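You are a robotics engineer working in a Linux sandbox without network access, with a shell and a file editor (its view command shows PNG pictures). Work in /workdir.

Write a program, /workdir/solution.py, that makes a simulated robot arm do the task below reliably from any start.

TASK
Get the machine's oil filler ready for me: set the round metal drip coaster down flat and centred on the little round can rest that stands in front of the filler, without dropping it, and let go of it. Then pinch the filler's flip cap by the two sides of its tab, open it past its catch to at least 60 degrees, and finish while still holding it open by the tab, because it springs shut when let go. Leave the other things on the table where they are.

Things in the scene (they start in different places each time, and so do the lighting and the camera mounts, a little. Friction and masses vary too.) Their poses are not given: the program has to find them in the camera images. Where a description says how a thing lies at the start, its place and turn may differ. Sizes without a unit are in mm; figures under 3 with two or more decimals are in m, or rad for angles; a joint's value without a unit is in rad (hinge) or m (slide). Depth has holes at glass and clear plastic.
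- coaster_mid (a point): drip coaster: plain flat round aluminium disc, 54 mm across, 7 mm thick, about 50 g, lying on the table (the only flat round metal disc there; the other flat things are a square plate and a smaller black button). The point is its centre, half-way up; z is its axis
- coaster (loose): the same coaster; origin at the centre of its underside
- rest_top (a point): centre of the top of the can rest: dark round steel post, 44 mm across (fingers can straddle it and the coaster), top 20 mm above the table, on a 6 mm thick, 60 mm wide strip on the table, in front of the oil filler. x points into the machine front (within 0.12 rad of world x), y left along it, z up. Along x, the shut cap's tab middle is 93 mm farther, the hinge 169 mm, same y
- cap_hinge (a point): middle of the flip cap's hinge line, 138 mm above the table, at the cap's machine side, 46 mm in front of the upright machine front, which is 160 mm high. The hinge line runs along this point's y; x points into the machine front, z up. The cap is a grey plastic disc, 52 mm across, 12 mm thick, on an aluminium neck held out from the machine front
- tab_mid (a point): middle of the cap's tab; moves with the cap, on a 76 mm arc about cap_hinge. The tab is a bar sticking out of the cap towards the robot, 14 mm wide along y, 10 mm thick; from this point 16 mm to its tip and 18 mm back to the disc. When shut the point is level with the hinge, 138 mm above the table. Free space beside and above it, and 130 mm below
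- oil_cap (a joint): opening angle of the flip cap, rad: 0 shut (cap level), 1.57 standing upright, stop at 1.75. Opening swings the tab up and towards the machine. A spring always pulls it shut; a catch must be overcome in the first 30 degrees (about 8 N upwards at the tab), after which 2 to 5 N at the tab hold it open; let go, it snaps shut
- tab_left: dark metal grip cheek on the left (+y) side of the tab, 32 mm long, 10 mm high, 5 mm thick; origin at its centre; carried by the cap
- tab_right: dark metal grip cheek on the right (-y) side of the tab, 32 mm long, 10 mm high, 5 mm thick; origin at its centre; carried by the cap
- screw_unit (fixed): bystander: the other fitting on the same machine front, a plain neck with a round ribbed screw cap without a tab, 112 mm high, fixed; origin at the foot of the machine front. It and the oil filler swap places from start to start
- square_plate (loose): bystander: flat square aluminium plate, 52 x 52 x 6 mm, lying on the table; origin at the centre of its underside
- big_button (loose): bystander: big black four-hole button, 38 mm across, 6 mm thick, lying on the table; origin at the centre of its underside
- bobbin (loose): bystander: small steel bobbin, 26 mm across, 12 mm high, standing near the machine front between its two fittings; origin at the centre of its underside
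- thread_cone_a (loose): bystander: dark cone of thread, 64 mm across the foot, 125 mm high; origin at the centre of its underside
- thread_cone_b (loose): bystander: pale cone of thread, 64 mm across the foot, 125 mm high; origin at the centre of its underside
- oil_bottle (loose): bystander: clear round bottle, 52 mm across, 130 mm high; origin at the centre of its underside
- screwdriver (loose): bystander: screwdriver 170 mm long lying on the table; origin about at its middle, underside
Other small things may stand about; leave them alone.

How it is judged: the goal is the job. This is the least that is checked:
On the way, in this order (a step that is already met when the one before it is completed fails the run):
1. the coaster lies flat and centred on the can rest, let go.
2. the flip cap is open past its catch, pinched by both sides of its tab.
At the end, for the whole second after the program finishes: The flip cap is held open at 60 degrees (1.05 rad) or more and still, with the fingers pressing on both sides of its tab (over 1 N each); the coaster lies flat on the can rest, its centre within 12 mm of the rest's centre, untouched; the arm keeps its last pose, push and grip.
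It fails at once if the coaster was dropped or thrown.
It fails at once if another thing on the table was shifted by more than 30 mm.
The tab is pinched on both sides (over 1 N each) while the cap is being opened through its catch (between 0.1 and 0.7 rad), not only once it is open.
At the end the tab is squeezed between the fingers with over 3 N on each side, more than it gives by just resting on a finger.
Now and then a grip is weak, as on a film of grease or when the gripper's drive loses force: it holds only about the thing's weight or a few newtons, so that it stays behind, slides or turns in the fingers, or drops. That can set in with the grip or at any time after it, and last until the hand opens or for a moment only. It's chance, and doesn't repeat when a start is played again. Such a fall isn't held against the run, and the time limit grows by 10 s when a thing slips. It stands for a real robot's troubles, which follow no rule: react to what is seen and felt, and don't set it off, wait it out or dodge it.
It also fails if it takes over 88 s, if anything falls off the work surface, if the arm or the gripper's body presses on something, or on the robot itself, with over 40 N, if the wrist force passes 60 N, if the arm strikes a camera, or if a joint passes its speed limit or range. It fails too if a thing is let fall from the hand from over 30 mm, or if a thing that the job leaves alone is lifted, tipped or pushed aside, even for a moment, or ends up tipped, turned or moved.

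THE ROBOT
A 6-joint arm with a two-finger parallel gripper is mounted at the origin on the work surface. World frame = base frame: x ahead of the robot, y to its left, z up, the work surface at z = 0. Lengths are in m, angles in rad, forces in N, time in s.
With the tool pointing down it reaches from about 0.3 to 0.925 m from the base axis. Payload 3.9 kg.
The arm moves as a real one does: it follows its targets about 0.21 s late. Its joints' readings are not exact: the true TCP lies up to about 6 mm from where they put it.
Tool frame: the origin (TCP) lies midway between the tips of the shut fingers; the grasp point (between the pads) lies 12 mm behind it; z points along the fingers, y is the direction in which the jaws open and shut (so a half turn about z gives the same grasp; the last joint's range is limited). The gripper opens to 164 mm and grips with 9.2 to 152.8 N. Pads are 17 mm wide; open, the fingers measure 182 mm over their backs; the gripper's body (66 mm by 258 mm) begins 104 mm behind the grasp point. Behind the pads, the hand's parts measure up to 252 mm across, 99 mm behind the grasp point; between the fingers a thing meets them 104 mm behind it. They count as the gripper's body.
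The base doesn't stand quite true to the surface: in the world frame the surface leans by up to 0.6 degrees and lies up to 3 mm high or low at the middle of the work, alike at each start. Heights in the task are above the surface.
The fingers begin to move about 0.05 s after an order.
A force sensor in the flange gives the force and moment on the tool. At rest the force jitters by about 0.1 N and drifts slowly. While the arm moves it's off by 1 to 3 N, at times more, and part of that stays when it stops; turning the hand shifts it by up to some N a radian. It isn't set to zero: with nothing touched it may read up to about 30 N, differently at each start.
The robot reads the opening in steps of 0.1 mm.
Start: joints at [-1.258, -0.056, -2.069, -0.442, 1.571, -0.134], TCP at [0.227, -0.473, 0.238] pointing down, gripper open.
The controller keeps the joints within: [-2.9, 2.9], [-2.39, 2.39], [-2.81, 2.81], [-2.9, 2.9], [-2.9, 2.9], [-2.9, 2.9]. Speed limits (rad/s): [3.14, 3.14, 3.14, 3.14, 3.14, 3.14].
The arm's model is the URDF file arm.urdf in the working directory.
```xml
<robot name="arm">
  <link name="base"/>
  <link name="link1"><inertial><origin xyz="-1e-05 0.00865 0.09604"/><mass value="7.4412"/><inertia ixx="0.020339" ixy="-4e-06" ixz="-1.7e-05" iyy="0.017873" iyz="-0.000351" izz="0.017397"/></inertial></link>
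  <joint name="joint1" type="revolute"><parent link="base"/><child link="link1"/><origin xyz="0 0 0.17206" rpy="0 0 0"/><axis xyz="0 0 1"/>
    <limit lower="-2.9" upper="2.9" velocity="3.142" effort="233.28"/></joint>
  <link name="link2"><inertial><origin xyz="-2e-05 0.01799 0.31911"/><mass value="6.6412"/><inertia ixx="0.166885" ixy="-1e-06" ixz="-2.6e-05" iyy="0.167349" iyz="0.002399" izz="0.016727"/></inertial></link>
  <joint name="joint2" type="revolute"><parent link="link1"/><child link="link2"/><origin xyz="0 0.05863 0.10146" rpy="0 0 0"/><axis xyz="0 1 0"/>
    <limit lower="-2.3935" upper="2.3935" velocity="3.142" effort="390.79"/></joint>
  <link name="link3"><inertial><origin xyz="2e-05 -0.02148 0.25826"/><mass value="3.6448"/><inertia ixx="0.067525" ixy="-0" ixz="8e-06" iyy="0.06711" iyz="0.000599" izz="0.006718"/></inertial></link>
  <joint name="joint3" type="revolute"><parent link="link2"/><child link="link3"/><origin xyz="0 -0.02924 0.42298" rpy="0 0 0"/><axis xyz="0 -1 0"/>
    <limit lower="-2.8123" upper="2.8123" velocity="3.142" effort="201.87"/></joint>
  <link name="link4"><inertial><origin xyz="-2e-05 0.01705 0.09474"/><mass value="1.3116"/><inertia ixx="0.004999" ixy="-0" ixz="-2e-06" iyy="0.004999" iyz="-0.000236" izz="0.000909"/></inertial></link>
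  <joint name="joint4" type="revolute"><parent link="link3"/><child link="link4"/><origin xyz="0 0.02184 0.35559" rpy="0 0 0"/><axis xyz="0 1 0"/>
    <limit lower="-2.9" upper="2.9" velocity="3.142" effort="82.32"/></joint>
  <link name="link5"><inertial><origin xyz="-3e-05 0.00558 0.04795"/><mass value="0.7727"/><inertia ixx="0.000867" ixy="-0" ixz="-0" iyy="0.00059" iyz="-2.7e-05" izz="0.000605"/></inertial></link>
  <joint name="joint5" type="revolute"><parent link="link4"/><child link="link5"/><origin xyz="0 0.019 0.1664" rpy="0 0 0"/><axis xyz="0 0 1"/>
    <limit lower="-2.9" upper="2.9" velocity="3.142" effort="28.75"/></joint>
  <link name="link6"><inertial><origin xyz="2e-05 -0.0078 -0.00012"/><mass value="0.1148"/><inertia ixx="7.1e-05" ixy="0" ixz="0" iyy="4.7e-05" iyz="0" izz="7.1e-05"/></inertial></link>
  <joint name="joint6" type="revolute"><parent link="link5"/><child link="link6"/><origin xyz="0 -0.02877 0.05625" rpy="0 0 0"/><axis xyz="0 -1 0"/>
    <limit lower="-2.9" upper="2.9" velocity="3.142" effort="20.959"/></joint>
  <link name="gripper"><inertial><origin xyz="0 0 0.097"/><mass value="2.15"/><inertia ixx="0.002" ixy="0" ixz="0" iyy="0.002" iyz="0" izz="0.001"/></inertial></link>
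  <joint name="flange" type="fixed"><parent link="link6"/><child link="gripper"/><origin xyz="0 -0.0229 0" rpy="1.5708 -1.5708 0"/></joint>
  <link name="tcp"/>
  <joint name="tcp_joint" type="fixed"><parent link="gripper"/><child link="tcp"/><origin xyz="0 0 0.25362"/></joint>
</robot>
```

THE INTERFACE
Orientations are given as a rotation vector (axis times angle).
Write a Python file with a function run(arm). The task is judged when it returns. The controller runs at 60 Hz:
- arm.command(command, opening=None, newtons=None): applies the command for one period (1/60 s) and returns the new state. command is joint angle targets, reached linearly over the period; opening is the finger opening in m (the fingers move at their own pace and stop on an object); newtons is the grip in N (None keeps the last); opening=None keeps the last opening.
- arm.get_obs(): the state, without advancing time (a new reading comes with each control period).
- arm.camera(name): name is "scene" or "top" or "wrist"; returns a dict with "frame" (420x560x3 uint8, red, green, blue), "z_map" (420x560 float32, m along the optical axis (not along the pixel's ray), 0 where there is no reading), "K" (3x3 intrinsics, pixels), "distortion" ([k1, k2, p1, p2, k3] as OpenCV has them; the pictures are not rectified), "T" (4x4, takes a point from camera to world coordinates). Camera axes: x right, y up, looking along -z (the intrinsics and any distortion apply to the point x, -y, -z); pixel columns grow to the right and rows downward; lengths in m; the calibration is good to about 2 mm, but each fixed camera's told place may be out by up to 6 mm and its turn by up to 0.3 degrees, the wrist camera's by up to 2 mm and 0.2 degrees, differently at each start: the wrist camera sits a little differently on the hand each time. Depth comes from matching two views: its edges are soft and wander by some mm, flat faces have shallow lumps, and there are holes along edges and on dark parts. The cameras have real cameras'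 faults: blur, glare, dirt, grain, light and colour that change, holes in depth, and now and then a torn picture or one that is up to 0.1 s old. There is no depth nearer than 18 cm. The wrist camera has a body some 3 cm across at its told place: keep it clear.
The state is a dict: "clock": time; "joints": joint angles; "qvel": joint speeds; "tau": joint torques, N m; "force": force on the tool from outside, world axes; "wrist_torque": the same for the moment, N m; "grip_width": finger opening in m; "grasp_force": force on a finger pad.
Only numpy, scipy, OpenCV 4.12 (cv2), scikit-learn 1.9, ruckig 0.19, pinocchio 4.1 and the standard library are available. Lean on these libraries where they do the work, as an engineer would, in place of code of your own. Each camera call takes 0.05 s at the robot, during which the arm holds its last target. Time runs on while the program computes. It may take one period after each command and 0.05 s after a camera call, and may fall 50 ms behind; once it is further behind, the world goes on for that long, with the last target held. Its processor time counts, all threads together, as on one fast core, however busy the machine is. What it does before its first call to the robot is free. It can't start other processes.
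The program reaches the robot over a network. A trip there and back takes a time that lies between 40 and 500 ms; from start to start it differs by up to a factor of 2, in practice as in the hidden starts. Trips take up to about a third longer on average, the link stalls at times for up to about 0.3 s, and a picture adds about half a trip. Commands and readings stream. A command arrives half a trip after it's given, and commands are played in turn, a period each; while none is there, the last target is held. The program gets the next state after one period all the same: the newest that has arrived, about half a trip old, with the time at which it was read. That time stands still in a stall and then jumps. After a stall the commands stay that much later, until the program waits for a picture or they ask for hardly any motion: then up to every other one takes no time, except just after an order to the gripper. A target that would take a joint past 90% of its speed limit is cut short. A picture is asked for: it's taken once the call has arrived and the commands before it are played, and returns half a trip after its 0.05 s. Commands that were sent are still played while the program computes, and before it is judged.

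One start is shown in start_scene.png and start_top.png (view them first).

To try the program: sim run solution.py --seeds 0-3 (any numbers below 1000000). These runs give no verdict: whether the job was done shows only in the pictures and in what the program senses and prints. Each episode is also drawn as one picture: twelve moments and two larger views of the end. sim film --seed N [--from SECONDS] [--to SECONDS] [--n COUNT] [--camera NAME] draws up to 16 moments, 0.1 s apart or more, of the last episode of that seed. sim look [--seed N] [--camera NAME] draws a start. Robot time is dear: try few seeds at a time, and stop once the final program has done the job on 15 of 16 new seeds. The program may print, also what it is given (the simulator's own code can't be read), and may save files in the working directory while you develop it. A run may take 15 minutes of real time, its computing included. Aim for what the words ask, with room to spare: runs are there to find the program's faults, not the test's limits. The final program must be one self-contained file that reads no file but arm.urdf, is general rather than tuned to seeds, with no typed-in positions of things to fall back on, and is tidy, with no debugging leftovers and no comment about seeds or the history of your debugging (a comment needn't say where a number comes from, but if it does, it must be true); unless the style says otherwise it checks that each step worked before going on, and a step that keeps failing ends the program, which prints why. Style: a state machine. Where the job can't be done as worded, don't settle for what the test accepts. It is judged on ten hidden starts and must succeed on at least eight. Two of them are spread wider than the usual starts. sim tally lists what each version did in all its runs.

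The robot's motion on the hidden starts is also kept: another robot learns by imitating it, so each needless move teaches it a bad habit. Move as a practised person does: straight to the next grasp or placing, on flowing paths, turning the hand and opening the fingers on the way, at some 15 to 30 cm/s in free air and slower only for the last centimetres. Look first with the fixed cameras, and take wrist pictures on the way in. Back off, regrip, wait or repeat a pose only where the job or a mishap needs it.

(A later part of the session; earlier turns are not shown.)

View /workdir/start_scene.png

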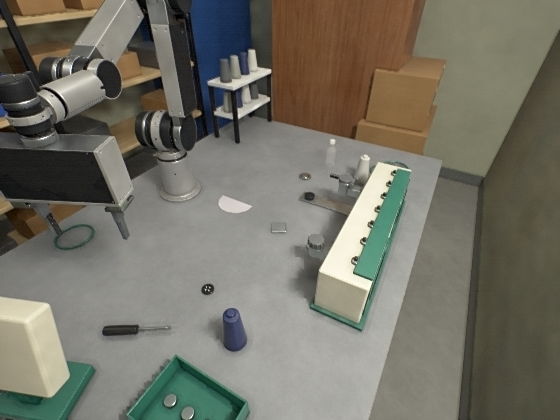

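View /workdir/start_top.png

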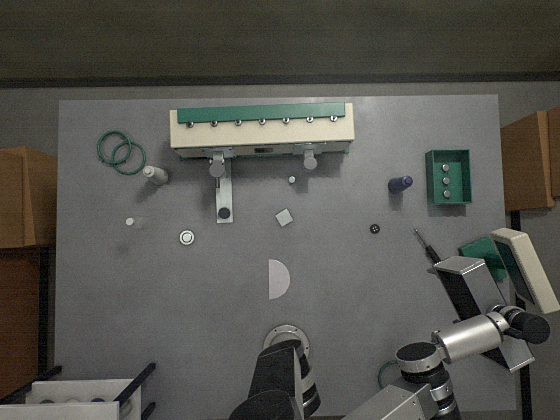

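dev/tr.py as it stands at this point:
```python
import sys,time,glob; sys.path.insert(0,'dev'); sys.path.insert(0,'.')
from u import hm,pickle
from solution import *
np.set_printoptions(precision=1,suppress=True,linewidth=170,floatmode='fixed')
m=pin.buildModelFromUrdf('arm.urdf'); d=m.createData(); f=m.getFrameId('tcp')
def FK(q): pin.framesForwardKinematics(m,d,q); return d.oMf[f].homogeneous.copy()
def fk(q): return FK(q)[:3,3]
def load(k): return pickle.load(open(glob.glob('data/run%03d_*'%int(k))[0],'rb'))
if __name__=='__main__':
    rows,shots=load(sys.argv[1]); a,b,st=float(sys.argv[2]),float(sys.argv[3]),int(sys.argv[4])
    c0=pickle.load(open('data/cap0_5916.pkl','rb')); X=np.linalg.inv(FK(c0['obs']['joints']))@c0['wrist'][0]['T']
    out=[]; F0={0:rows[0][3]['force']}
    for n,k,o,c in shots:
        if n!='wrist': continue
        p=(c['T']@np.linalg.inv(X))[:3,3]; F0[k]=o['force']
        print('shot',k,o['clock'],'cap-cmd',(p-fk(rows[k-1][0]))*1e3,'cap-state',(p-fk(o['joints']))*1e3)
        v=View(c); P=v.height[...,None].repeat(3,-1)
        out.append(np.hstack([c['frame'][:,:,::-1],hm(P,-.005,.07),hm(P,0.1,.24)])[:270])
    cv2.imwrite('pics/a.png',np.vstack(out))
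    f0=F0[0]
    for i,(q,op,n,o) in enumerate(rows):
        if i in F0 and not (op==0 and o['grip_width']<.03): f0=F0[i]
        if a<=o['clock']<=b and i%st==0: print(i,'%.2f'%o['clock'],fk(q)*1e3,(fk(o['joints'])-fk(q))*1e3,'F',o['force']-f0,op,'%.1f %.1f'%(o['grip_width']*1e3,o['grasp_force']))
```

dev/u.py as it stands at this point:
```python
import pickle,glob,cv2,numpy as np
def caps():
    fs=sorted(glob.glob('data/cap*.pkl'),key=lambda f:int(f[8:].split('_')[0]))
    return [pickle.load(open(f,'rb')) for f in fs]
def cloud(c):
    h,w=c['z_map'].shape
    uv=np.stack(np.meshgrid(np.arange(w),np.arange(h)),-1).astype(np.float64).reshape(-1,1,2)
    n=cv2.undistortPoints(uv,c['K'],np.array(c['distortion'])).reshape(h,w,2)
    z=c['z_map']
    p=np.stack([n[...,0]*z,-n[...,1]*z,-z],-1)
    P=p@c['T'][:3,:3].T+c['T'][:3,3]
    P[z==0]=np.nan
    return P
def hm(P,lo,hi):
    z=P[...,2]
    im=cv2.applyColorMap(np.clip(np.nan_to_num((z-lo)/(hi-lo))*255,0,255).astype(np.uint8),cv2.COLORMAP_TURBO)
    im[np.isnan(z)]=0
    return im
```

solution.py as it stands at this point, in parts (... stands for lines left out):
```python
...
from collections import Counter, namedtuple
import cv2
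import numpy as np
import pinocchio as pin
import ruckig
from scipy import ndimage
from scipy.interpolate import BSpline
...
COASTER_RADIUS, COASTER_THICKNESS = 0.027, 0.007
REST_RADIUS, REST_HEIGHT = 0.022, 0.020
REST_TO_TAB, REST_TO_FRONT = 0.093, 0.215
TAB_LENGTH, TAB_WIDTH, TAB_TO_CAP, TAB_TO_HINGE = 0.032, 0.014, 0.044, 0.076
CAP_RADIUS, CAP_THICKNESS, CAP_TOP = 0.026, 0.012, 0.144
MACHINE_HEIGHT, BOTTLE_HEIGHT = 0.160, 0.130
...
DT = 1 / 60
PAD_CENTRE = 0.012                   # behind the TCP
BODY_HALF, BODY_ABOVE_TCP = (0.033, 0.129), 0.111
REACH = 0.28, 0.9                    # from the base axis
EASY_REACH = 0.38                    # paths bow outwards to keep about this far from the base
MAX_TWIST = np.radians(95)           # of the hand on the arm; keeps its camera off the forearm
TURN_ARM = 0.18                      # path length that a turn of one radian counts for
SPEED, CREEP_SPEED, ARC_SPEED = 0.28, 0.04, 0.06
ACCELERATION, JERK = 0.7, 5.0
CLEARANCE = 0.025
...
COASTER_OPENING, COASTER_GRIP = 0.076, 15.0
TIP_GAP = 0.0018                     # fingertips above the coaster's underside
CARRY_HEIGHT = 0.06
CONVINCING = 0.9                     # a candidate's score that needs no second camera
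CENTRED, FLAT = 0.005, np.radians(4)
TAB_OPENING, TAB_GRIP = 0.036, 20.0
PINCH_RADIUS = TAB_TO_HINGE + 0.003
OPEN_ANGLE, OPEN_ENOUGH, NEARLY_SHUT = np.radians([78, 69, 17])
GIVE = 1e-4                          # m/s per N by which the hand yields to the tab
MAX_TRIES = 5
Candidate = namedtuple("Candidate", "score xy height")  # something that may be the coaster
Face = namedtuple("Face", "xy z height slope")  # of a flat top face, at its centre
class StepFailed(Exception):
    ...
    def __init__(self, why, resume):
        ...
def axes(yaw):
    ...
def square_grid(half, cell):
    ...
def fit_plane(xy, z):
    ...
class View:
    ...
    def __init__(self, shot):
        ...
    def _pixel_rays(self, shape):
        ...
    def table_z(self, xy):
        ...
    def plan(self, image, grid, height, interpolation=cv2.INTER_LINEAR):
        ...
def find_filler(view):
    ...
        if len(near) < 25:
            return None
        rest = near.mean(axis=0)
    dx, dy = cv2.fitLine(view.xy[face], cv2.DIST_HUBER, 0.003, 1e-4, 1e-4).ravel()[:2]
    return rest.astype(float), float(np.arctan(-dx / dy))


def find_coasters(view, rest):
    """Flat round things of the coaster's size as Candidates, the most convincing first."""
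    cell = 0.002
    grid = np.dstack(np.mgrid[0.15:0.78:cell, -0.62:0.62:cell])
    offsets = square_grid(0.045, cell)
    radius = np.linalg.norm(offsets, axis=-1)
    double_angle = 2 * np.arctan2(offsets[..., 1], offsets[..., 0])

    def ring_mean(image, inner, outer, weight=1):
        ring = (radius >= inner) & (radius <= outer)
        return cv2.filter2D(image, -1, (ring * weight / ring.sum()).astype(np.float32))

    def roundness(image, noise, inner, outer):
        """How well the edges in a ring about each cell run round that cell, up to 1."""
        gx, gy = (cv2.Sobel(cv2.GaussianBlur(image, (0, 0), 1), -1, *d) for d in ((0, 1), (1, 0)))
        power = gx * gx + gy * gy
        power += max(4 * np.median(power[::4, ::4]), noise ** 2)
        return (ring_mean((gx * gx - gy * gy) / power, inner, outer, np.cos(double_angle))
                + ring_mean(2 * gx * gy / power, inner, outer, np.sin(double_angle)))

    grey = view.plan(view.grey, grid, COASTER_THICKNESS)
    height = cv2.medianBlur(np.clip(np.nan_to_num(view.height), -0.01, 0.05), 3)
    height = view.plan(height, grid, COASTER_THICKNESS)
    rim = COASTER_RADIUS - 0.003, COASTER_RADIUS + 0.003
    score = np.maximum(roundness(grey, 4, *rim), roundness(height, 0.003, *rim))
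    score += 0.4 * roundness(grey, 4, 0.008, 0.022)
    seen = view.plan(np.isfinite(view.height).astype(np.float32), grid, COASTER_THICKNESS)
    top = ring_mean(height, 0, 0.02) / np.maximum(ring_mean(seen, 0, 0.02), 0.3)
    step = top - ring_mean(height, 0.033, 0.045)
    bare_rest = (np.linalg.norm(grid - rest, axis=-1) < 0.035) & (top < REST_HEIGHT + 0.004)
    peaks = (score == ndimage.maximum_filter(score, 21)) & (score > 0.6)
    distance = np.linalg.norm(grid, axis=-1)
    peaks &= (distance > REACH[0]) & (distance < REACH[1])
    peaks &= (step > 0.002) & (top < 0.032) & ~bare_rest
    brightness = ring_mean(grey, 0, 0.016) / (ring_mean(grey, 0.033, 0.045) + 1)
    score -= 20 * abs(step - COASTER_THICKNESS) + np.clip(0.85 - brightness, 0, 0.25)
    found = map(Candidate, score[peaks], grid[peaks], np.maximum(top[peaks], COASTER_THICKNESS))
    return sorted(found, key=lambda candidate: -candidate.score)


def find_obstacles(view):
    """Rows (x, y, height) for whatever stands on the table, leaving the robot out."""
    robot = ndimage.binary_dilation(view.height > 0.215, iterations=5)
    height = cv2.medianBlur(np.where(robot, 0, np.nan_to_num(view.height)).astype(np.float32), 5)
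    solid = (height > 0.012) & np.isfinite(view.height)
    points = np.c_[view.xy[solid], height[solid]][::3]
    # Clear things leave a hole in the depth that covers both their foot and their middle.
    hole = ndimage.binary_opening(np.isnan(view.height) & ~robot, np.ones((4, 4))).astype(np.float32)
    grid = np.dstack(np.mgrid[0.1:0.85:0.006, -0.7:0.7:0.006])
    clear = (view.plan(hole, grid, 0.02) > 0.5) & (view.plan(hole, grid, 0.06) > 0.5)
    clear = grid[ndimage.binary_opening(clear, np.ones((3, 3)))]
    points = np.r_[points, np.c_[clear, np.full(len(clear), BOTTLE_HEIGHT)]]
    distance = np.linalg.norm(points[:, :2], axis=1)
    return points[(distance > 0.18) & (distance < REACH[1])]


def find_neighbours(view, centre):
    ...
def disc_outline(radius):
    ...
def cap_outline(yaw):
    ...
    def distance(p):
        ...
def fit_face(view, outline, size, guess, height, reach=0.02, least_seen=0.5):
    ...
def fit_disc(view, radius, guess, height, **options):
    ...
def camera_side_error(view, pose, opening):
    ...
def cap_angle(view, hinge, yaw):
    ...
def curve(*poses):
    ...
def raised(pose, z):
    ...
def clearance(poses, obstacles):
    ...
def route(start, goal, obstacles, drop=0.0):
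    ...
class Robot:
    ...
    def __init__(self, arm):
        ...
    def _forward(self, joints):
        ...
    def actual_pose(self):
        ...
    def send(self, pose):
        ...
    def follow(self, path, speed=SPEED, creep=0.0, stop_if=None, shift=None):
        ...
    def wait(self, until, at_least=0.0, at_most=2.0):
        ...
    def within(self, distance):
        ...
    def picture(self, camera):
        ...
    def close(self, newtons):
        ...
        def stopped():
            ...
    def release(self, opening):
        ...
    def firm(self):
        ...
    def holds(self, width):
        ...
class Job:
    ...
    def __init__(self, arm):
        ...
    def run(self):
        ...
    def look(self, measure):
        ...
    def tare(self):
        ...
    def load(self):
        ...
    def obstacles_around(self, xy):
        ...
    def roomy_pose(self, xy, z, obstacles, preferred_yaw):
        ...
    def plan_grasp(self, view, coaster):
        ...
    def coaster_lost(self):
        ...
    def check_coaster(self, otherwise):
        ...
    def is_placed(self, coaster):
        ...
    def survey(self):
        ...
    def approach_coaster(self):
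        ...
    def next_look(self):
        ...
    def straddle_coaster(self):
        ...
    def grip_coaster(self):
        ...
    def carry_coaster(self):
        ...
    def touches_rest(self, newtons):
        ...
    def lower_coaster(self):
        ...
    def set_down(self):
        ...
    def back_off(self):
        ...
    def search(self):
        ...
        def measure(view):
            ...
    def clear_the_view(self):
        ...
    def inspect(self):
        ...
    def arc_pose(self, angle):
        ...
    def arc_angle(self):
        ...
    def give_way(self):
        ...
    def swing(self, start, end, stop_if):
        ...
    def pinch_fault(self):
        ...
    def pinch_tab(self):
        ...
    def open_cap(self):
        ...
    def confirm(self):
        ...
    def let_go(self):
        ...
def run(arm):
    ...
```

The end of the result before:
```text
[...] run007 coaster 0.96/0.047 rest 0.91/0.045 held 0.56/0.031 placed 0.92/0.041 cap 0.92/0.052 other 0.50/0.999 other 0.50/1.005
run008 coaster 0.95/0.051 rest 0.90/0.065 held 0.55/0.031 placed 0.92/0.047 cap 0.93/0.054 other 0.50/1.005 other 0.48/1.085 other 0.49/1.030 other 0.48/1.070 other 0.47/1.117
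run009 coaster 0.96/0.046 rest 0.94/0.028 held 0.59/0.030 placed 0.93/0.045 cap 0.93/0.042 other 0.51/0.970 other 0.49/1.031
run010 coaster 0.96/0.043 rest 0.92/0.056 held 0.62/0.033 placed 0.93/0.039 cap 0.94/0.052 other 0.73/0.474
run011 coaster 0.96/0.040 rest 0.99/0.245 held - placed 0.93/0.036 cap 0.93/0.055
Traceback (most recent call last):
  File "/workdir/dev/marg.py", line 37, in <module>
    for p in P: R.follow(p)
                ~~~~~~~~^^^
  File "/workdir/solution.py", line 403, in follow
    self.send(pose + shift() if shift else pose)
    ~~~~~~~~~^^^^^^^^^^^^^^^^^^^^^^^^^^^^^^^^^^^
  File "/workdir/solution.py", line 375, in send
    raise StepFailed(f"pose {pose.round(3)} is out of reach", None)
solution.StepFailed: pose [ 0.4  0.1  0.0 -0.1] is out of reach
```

```bash
cd /workdir; python - <<'E'
import sys,glob; sys.path.insert(0,'dev')
from tr import *
for f in sorted(glob.glob('data/run*')):
    rows,_=pickle.load(open(f,'rb')); print('%.3f'%max(abs(r[0][2]) for r in rows),end=' ')
print()
for tilt in (0,4,8,12):
  for z in (0,.022,.06):
    a=np.radians(tilt); out=[]
    for r in (.30,.32,.34,.36,.38,.40,.42):
        x=np.sqrt(r*r-.0702**2)+.3053*np.sin(a)-.2227*np.cos(a); h=z+.3053*np.cos(a)+.2227*np.sin(a)-.2735
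        out.append('%.2f'%np.arccos(np.clip((x*x+h*h-.423**2-.3556**2)/(2*.423*.3556),-1,1)))
    print(tilt,z,*out)
E
time sim look --seed 100 --camera top; ls pics
```

```text
2.517 2.521 2.598 2.615 2.574 2.594 2.669 2.639 2.603 2.598 2.688 2.574 
0 0 3.05 2.97 2.90 2.84 2.78 2.72 2.67
0 0.022 3.00 2.94 2.88 2.82 2.77 2.71 2.65
0 0.06 2.90 2.86 2.81 2.77 2.72 2.67 2.62
4 0 2.94 2.88 2.82 2.77 2.71 2.66 2.60
4 0.022 2.90 2.85 2.80 2.75 2.69 2.64 2.58
4 0.06 2.82 2.78 2.74 2.69 2.64 2.59 2.54
8 0 2.86 2.80 2.75 2.69 2.64 2.58 2.53
8 0.022 2.82 2.77 2.72 2.67 2.62 2.56 2.51
8 0.06 2.75 2.71 2.66 2.62 2.57 2.52 2.47
12 0 2.78 2.73 2.67 2.62 2.57 2.51 2.46
12 0.022 2.75 2.70 2.65 2.60 2.54 2.49 2.44
12 0.06 2.68 2.64 2.59 2.54 2.49 2.45 2.39
picture: /workdir/pics/look_1.png
a.png
all_scene.png
all_top.png
b.png
film_10_0.png
film_14_1.png
film_14_2.png
film_14_3.png
film_14_4.png
film_15_5.png
film_16_6.png
film_17_7.png
film_18_1.png
film_19_2.png
film_20_3.png
film_9_0.png
look_1.png

real	0m1.649s
user	0m0.027s
sys	0m0.004s
```

```bash
cd /workdir; mkdir -p looks; for s in $(seq 100 147); do f=$(sim look --seed $s --camera top | awk '{print $2}'); mv $f looks/$s.png; done; python - <<'E'
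import cv2,numpy as np
ims=[cv2.imread('looks/%d.png'%s) for s in range(100,148)]; print(ims[0].shape)
h,w=ims[0].shape[:2]; k=w/560
c=[cv2.resize(i[int(90*k):int(360*k),int(95*k):int(470*k)],(300,216),interpolation=cv2.INTER_AREA) for i in ims]
cv2.imwrite('pics/a.png',np.vstack([np.hstack(c[i:i+6]) for i in range(0,48,6)]))
E
```

View /workdir/pics/a.png

```text
(420, 560, 3)
```

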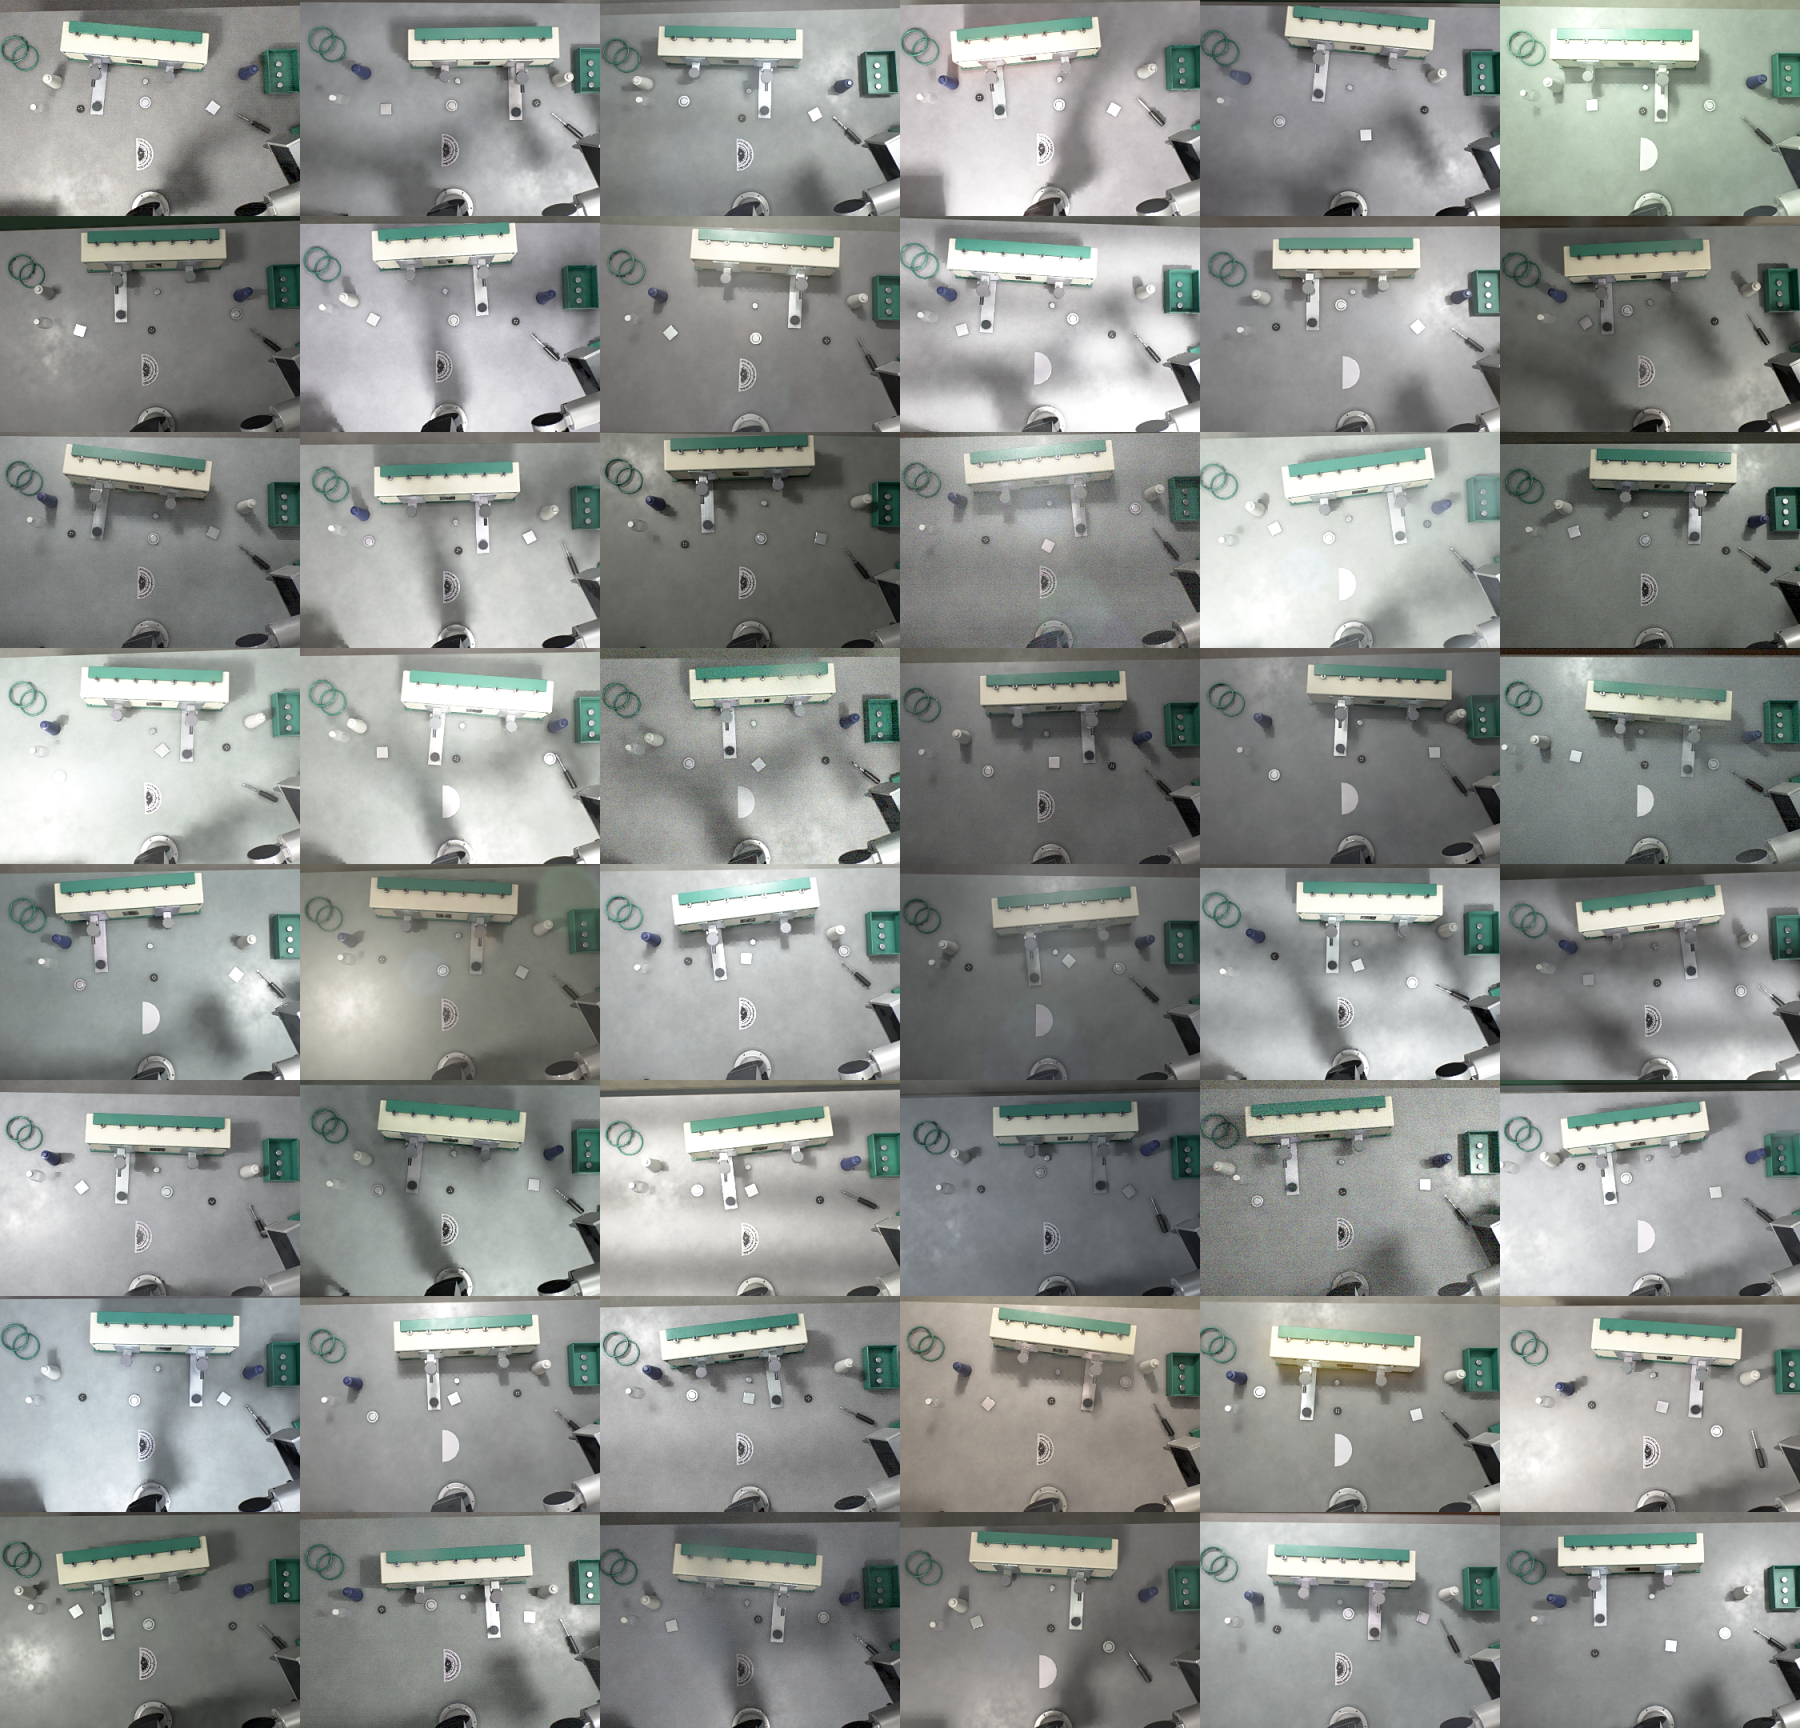

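```bash
cd /workdir; cat > dev/cap2.py <<'E'
import pickle
def run(arm):
    d={'obs':arm.get_obs(),'top':[arm.camera('top')],'scene':[arm.camera('scene')]}
    pickle.dump(d,open('data/tmp.pkl','wb'))
E
for s in 143 133 110 111 135 139 146 106 126 115 119 118 131 144 104 140; do sim run dev/cap2.py --seeds $s-$s >/dev/null; mv data/tmp.pkl data/hard$s.pkl; done
cat > dev/t5.py <<'E'
import sys,glob; sys.path.insert(0,'dev')
from tr import *
ims=[]
for f in sorted(glob.glob('data/hard*')):
    c=pickle.load(open(f,'rb')); v=View(c['top'][0]); rest,yaw=find_filler(v); ob=find_obstacles(v); cs=find_coasters(v,rest)
    sc=find_coasters(View(c['scene'][0]),rest)
    xy=cs[0].xy; ob=ob[(np.linalg.norm(ob[:,:2]-xy,axis=1)>.039)|(ob[:,2]>.04)]
    ys=yaw+np.radians(np.arange(-90,90,15)); room=clearance(np.c_[np.tile([*xy,.0018],(len(ys),1)),ys],ob)
    print(f[9:12],'rest',rest*1e3,' | '.join('%.2f %s'%(a,(b*1e3).round()) for a,b,h in cs[:3]),' SC ',' | '.join('%.2f %s'%(a,(b*1e3).round()) for a,b,h in sc[:2]),'\n     room',(room*1e3).round().astype(int))
    g=xy+square_grid(.2,.001); im=cv2.cvtColor(v.plan(v.grey,g,.007).astype(np.uint8),cv2.COLOR_GRAY2BGR)
    for q in ob:
        if q[2]>.09: cv2.circle(im,(int(200+(q[1]-xy[1])*1e3),int(200+(q[0]-xy[0])*1e3)),1,(0,0,255) if q[2]>.118 else (0,255,255),-1)
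    im=im[::-1,::-1].copy(); cv2.putText(im,f[9:12],(5,25),0,.8,(255,0,0),2); ims.append(im)
cv2.imwrite('pics/a.png',np.vstack([np.hstack(ims[i:i+4]) for i in range(0,16,4)]))
E
python dev/t5.py
```

View /workdir/pics/a.png

```text
104 rest [519.5 138.8] 1.16 [392.0 322.0] | 0.68 [546.0   0.0] | 0.67 [332.0 -76.0]  SC  0.71 [406.0 306.0] | 0.52 [ 460.0 -350.0] 
     room [118  78  95  59  73  77  67  70  92  92  90  92]
106 rest [515.3 146.8] 0.96 [ 502.0 -396.0] | 0.68 [446.0 344.0] | 0.53 [438.0   4.0]  SC  0.76 [444.0 340.0] | 0.67 [440.0  -2.0] 
     room [-10  -1  10  23  30  33  31  23  15   2  -9 -10]
110 rest [475.5 199.7] 1.18 [556.0  66.0] | 0.66 [ 452.0 -290.0] | 0.58 [452.0 368.0]  SC  0.91 [568.0  68.0] | 0.74 [470.0 370.0] 
     room [ 1  1  2  3 -8 -7  1 10 28 14  5  1]
111 rest [462.7 190.2] 1.18 [540.0  98.0] | 0.73 [480.0 288.0] | 0.38 [ 484.0 -316.0]  SC  0.83 [538.0 104.0] | 0.51 [ 482.0 -306.0] 
     room [ 10   7  -6 -23 -30 -23 -16   6  28  19   9   6]
115 rest [ 495.1 -133.8] 0.87 [ 586.0 -390.0]  SC  0.85 [456.0 294.0] | 0.53 [420.0  18.0] 
     room [21 31 37 37 32 21  6 -6 -9 -9 -5  6]
118 rest [ 451.0 -141.0] 0.66 [ 476.0 -328.0] | 0.65 [362.0 456.0] | 0.64 [560.0  12.0]  SC  0.68 [ 474.0 -340.0] | 0.61 [356.0 442.0] 
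     room [44 52 45 42 54 54 45 38 12 16 13 26]
119 rest [456.9 100.3] 1.10 [ 448.0 -424.0] | 0.66 [450.0   4.0] | 0.62 [480.0 346.0]  SC  1.11 [ 444.0 -436.0] | 0.65 [450.0 -10.0] 
     room [ 6  5 28 34 34 28 36 50 51 47 16  4]
126 rest [447.6 143.0] 1.08 [ 544.0 -444.0] | 0.66 [516.0  22.0] | 0.61 [502.0 296.0]  SC  1.11 [ 544.0 -436.0] | 0.73 [516.0  28.0] 
     room [  0 -11 -11  -8   3  19  32  37  36  33  24  15]
131 rest [452.4 195.2] 0.84 [428.0 362.0] | 0.51 [434.0  16.0]  SC  0.66 [442.0  18.0] | 0.60 [ 470.0 -370.0] 
     room [20  9 11 10 21 15 21 15 36 70 62 52]
133 rest [ 500.5 -206.3] 0.86 [568.0  74.0] | 0.75 [ 470.0 -338.0] | 0.59 [490.0 358.0]  SC  0.68 [574.0  72.0] | 0.68 [ 476.0 -346.0] 
     room [-1 -2 -2 -2  0 13 25 33 35 20  9  0]
135 rest [436.4 182.1] 1.15 [522.0 108.0] | 0.65 [578.0 320.0] | 0.60 [624.0   2.0]  SC  0.81 [522.0 116.0] | 0.67 [ 456.0 -306.0] 
     room [  3   7 -17 -29 -30 -23 -16   2  22  16   9   7]
139 rest [ 481.9 -177.1] 1.09 [ 588.0 -358.0] | 0.61 [486.0  -6.0]  SC  1.14 [ 584.0 -354.0] | 0.57 [486.0  -6.0] 
     room [-12 -29 -27 -17   0  16  17   2  -9  -9  -4   8]
140 rest [423.9 186.7] 1.20 [518.0 406.0] | 0.69 [ 414.0 -318.0] | 0.59 [430.0  48.0]  SC  0.73 [438.0  44.0] | 0.62 [ 418.0 -324.0] 
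     room [ 25  23   5  -8  -9  -7   7   4 -17 -17 -17  -2]
143 rest [ 409.4 -167.7] 0.59 [ 468.0 -338.0] | 0.42 [516.0 344.0]  SC  0.62 [ 474.0 -346.0] 
     room [23 38 29 32 35 32 35 34 11 -7 -4 -2]
144 rest [ 404.9 -135.9] 1.09 [ 480.0 -352.0] | 0.45 [474.0 -46.0]  SC  1.31 [ 492.0 -344.0] 
     room [23  6  9  6 20 42 43 17 -2 -1 -2 19]
146 rest [ 421.6 -116.3] 1.17 [508.0   4.0] | 0.68 [ 486.0 -356.0] | 0.60 [434.0 332.0]  SC  0.43 [436.0 324.0] 
     room [  2   1   3  13  30   4  -9 -14 -13  -6   2   1]
```

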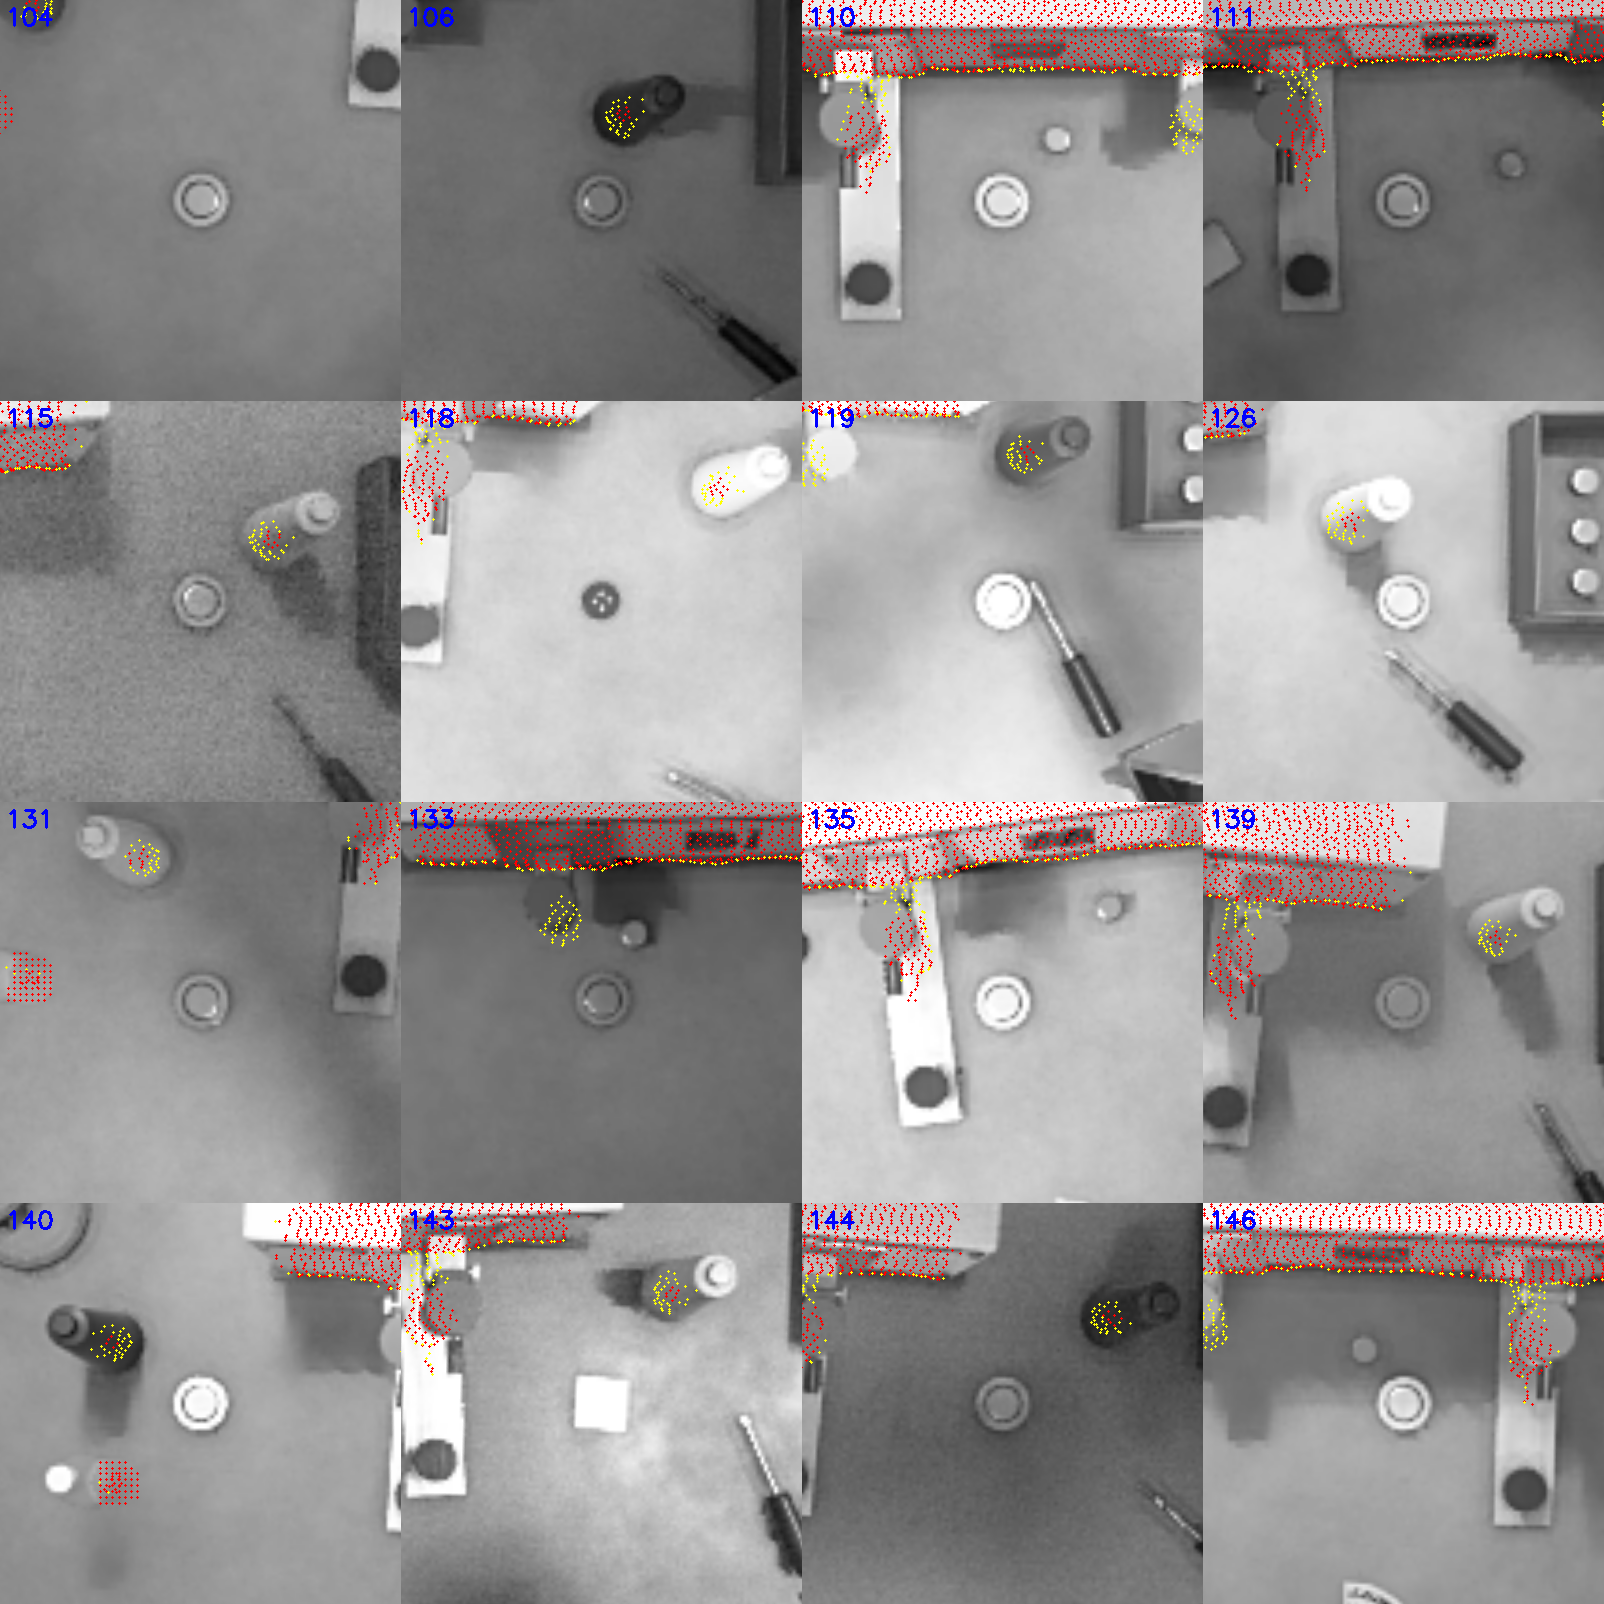

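```bash
cd /workdir; python - <<'E'
s=open('solution.py').read()
def between(a,b,new):
    global s
    i=s.index(a); j=s.index(b,i); s=s[:i]+new+s[j:]
between('def find_coasters(','def find_obstacles(','''def find_coasters(view, rest):
    """Flat things that may be the coaster, as Candidates, the most convincing first."""
    cell = 0.002
    grid = np.dstack(np.mgrid[0.15:0.78:cell, -0.62:0.62:cell])
    offsets = square_grid(0.056, cell)
    radius = np.linalg.norm(offsets, axis=-1)
    bearing = np.arctan2(offsets[..., 1], offsets[..., 0])
    rim, surround = (COASTER_RADIUS - 0.003, COASTER_RADIUS + 0.003), (0.036, 0.056)

    def ring_mean(image, inner, outer, weight=1):
        ring = (radius >= inner) & (radius <= outer)
        return cv2.filter2D(image.astype(np.float32), -1, (ring * weight / ring.sum()).astype(np.float32))

    def edges(image, noise):
        """Each cell's edge: its direction, and its distinctness from 0 to 1."""
        smooth = cv2.GaussianBlur(image, (0, 0), 1)
        size, direction = cv2.cartToPolar(cv2.Sobel(smooth, -1, 0, 1), cv2.Sobel(smooth, -1, 1, 0))
        return direction, size ** 2 / (size ** 2 + max(2 * np.median(size[::4, ::4]), noise) ** 2)

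    def roundness(direction, strength, *ring):
        return sum(ring_mean(strength * f(2 * direction), *ring, f(2 * bearing)) for f in (np.cos, np.sin))

    def squareness(direction, strength, *ring):
        return np.hypot(*(ring_mean(strength * f(4 * direction), *ring) for f in (np.cos, np.sin)))

    grey = view.plan(view.grey, grid, COASTER_THICKNESS)
    height = cv2.medianBlur(np.clip(np.nan_to_num(view.height), -0.01, 0.05), 3)
    height = view.plan(height, grid, COASTER_THICKNESS)
    low = (height < 0.035) & np.isfinite(view.plan(view.height, grid, COASTER_THICKNESS, cv2.INTER_NEAREST))
    bare = low & (height < 0.005)
    in_sight = ring_mean(low, 0.012, 0.023)
    top = ring_mean(height * low, 0.012, 0.023) / (in_sight + 1e-3)
    step = top - ring_mean(height * bare, *surround) / (ring_mean(bare, *surround) + 1e-3)
    grey_edges = edges(grey, 4)
    score = np.maximum(roundness(*grey_edges, *rim), roundness(*edges(height, 0.003), *rim))
    score += 0.4 * roundness(*grey_edges, 0.008, 0.022)
    peaks = (score == ndimage.maximum_filter(score, 21)) & (score > 0.35)
    distance = np.linalg.norm(grid, axis=-1)
    peaks &= (distance > REACH[0]) & (distance < REACH[1]) & (in_sight > 0.5) & (step > 0.002)
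    peaks &= (np.linalg.norm(grid - rest, axis=-1) > 0.035) | (top > REST_HEIGHT + 0.004)
    darkness = 1 - ring_mean(grey, 0, 0.016) / (ring_mean(grey, *surround) + 1)
    score -= (40 * abs(step - COASTER_THICKNESS) + np.clip(darkness - 0.15, 0, 1)
              + 0.5 * squareness(*grey_edges, 0.022, 0.036))
    found = map(Candidate, score[peaks], grid[peaks], np.maximum(top[peaks], COASTER_THICKNESS))
    return sorted(found, key=lambda candidate: -candidate.score)


''')
open('solution.py','w').write(s)
E
cat > dev/t6.py <<'E'
import sys,glob,time; sys.path.insert(0,'dev')
from tr import *
from u import caps
for n,c in [(f[9:12],pickle.load(open(f,'rb'))) for f in sorted(glob.glob('data/hard*'))]+list(enumerate(caps())):
    v=View(c['top'][0]); rest,yaw=find_filler(v); t=time.time(); cs=find_coasters(v,rest)
    print(n,'%.2fs'%(time.time()-t),len(cs),' | '.join('%.2f %s h%.1f'%(a,(b*1e3).round().astype(int),h*1e3) for a,b,h in cs[:4]))
ims=[]
for n,xy in ((143,[.55,.08]),(118,[.362,.456])):
    v=View(pickle.load(open('data/hard%d.pkl'%n,'rb'))['top'][0]); g=np.array(xy)+square_grid(.15,.00075)
    ims.append(np.hstack([cv2.cvtColor(v.plan(v.grey,g,.007).astype(np.uint8),cv2.COLOR_GRAY2BGR),hm(v.plan(v.height,g,.007)[...,None].repeat(3,-1),-.005,.02)])[::-1,::-1])
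cv2.imwrite('pics/a.png',np.vstack(ims))
E
python dev/t6.py
```

View /workdir/pics/a.png

```text
104 0.16s 9 1.12 [392 322] h7.0 | 0.49 [546   0] h7.0 | 0.29 [332 -76] h7.0 | 0.21 [490 602] h7.0
106 0.16s 8 0.93 [ 502 -396] h7.0 | 0.34 [446 344] h7.0 | 0.33 [614 -28] h7.0 | 0.32 [438   4] h7.0
110 0.17s 10 1.16 [556  66] h7.1 | 0.37 [452 368] h7.0 | 0.32 [ 452 -290] h7.0 | 0.31 [ 548 -610] h7.8
111 0.16s 8 1.14 [540  98] h7.0 | 0.48 [480 288] h7.0 | 0.36 [574  -4] h7.0 | 0.16 [ 484 -316] h7.0
115 0.17s 5 0.83 [ 586 -390] h7.0 | 0.45 [518 602] h7.0 | 0.29 [420  20] h7.0 | 0.24 [456 308] h7.0
118 0.16s 11 0.60 [362 456] h7.0 | 0.49 [560  12] h7.0 | 0.23 [ 632 -554] h8.8 | 0.23 [474 -26] h7.0
119 0.16s 8 1.04 [ 448 -424] h7.0 | 0.53 [450   4] h7.0 | 0.37 [ 556 -618] h9.3 | 0.26 [ 616 -620] h8.3
126 0.17s 7 1.04 [ 544 -444] h7.0 | 0.45 [502 296] h7.0 | 0.34 [516  22] h7.0 | 0.22 [590  -8] h7.0
131 0.17s 6 0.75 [428 362] h7.0 | 0.38 [456 598] h7.0 | 0.25 [434  16] h7.0 | 0.20 [ 462 -370] h7.0
133 0.17s 6 0.80 [568  74] h8.4 | 0.47 [490 358] h7.0 | 0.46 [ 470 -338] h7.0 | 0.07 [ 700 -552] h8.7
135 0.17s 5 1.15 [522 108] h7.0 | 0.43 [624   2] h7.0 | 0.41 [578 320] h7.0 | 0.29 [ 448 -312] h7.0
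139 0.17s 8 1.03 [ 588 -358] h7.0 | 0.39 [476 574] h7.0 | 0.38 [486  -6] h7.0 | 0.34 [ 534 -170] h7.0
140 0.17s 8 1.21 [518 406] h7.0 | 0.49 [430  48] h7.0 | 0.46 [442 550] h7.0 | 0.34 [ 414 -318] h7.0
143 0.17s 8 1.08 [532 114] h7.0 | 0.33 [ 468 -338] h7.0 | 0.20 [516 344] h7.0 | 0.15 [ 602 -240] h7.0
144 0.17s 5 1.08 [ 480 -352] h7.6 | 0.28 [474 -46] h7.0 | 0.28 [ 554 -620] h7.0 | 0.23 [550   4] h7.0
146 0.16s 9 1.15 [508   4] h7.2 | 0.49 [ 486 -356] h7.0 | 0.40 [ 476 -108] h7.6 | 0.38 [434 332] h7.0
0 0.15s 3 1.14 [538 250] h7.9 | 0.32 [424 -34] h7.0 | -0.38 [ 358 -524] h10.6
1 0.15s 8 1.22 [ 504 -272] h7.0 | 0.45 [418  24] h7.0 | 0.44 [462 534] h7.0 | 0.29 [ 556 -620] h10.1
2 0.16s 5 0.96 [506  -2] h7.0 | 0.30 [514 300] h7.0 | 0.27 [518 538] h7.0 | -0.00 [ 498 -378] h7.0
3 0.17s 8 1.10 [474 -92] h7.0 | 0.36 [454 368] h7.0 | 0.23 [ 524 -256] h7.0 | 0.17 [574 -12] h7.0
4 0.17s 5 0.97 [458 418] h7.0 | 0.40 [596  -4] h7.0 | 0.30 [440  20] h7.0 | 0.22 [ 552 -614] h7.0
5 0.17s 8 1.17 [ 368 -242] h7.0 | 0.58 [530 344] h7.0 | 0.32 [458   2] h7.0 | 0.31 [538 572] h7.0
6 0.17s 5 1.16 [ 410 -128] h7.4 | 0.32 [506 352] h7.0 | 0.27 [ 562 -612] h7.1 | 0.18 [ 438 -322] h7.0
7 0.17s 9 1.11 [ 454 -106] h7.0 | 0.48 [472 592] h7.0 | 0.36 [490 368] h7.0 | 0.26 [ 520 -210] h7.0
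```

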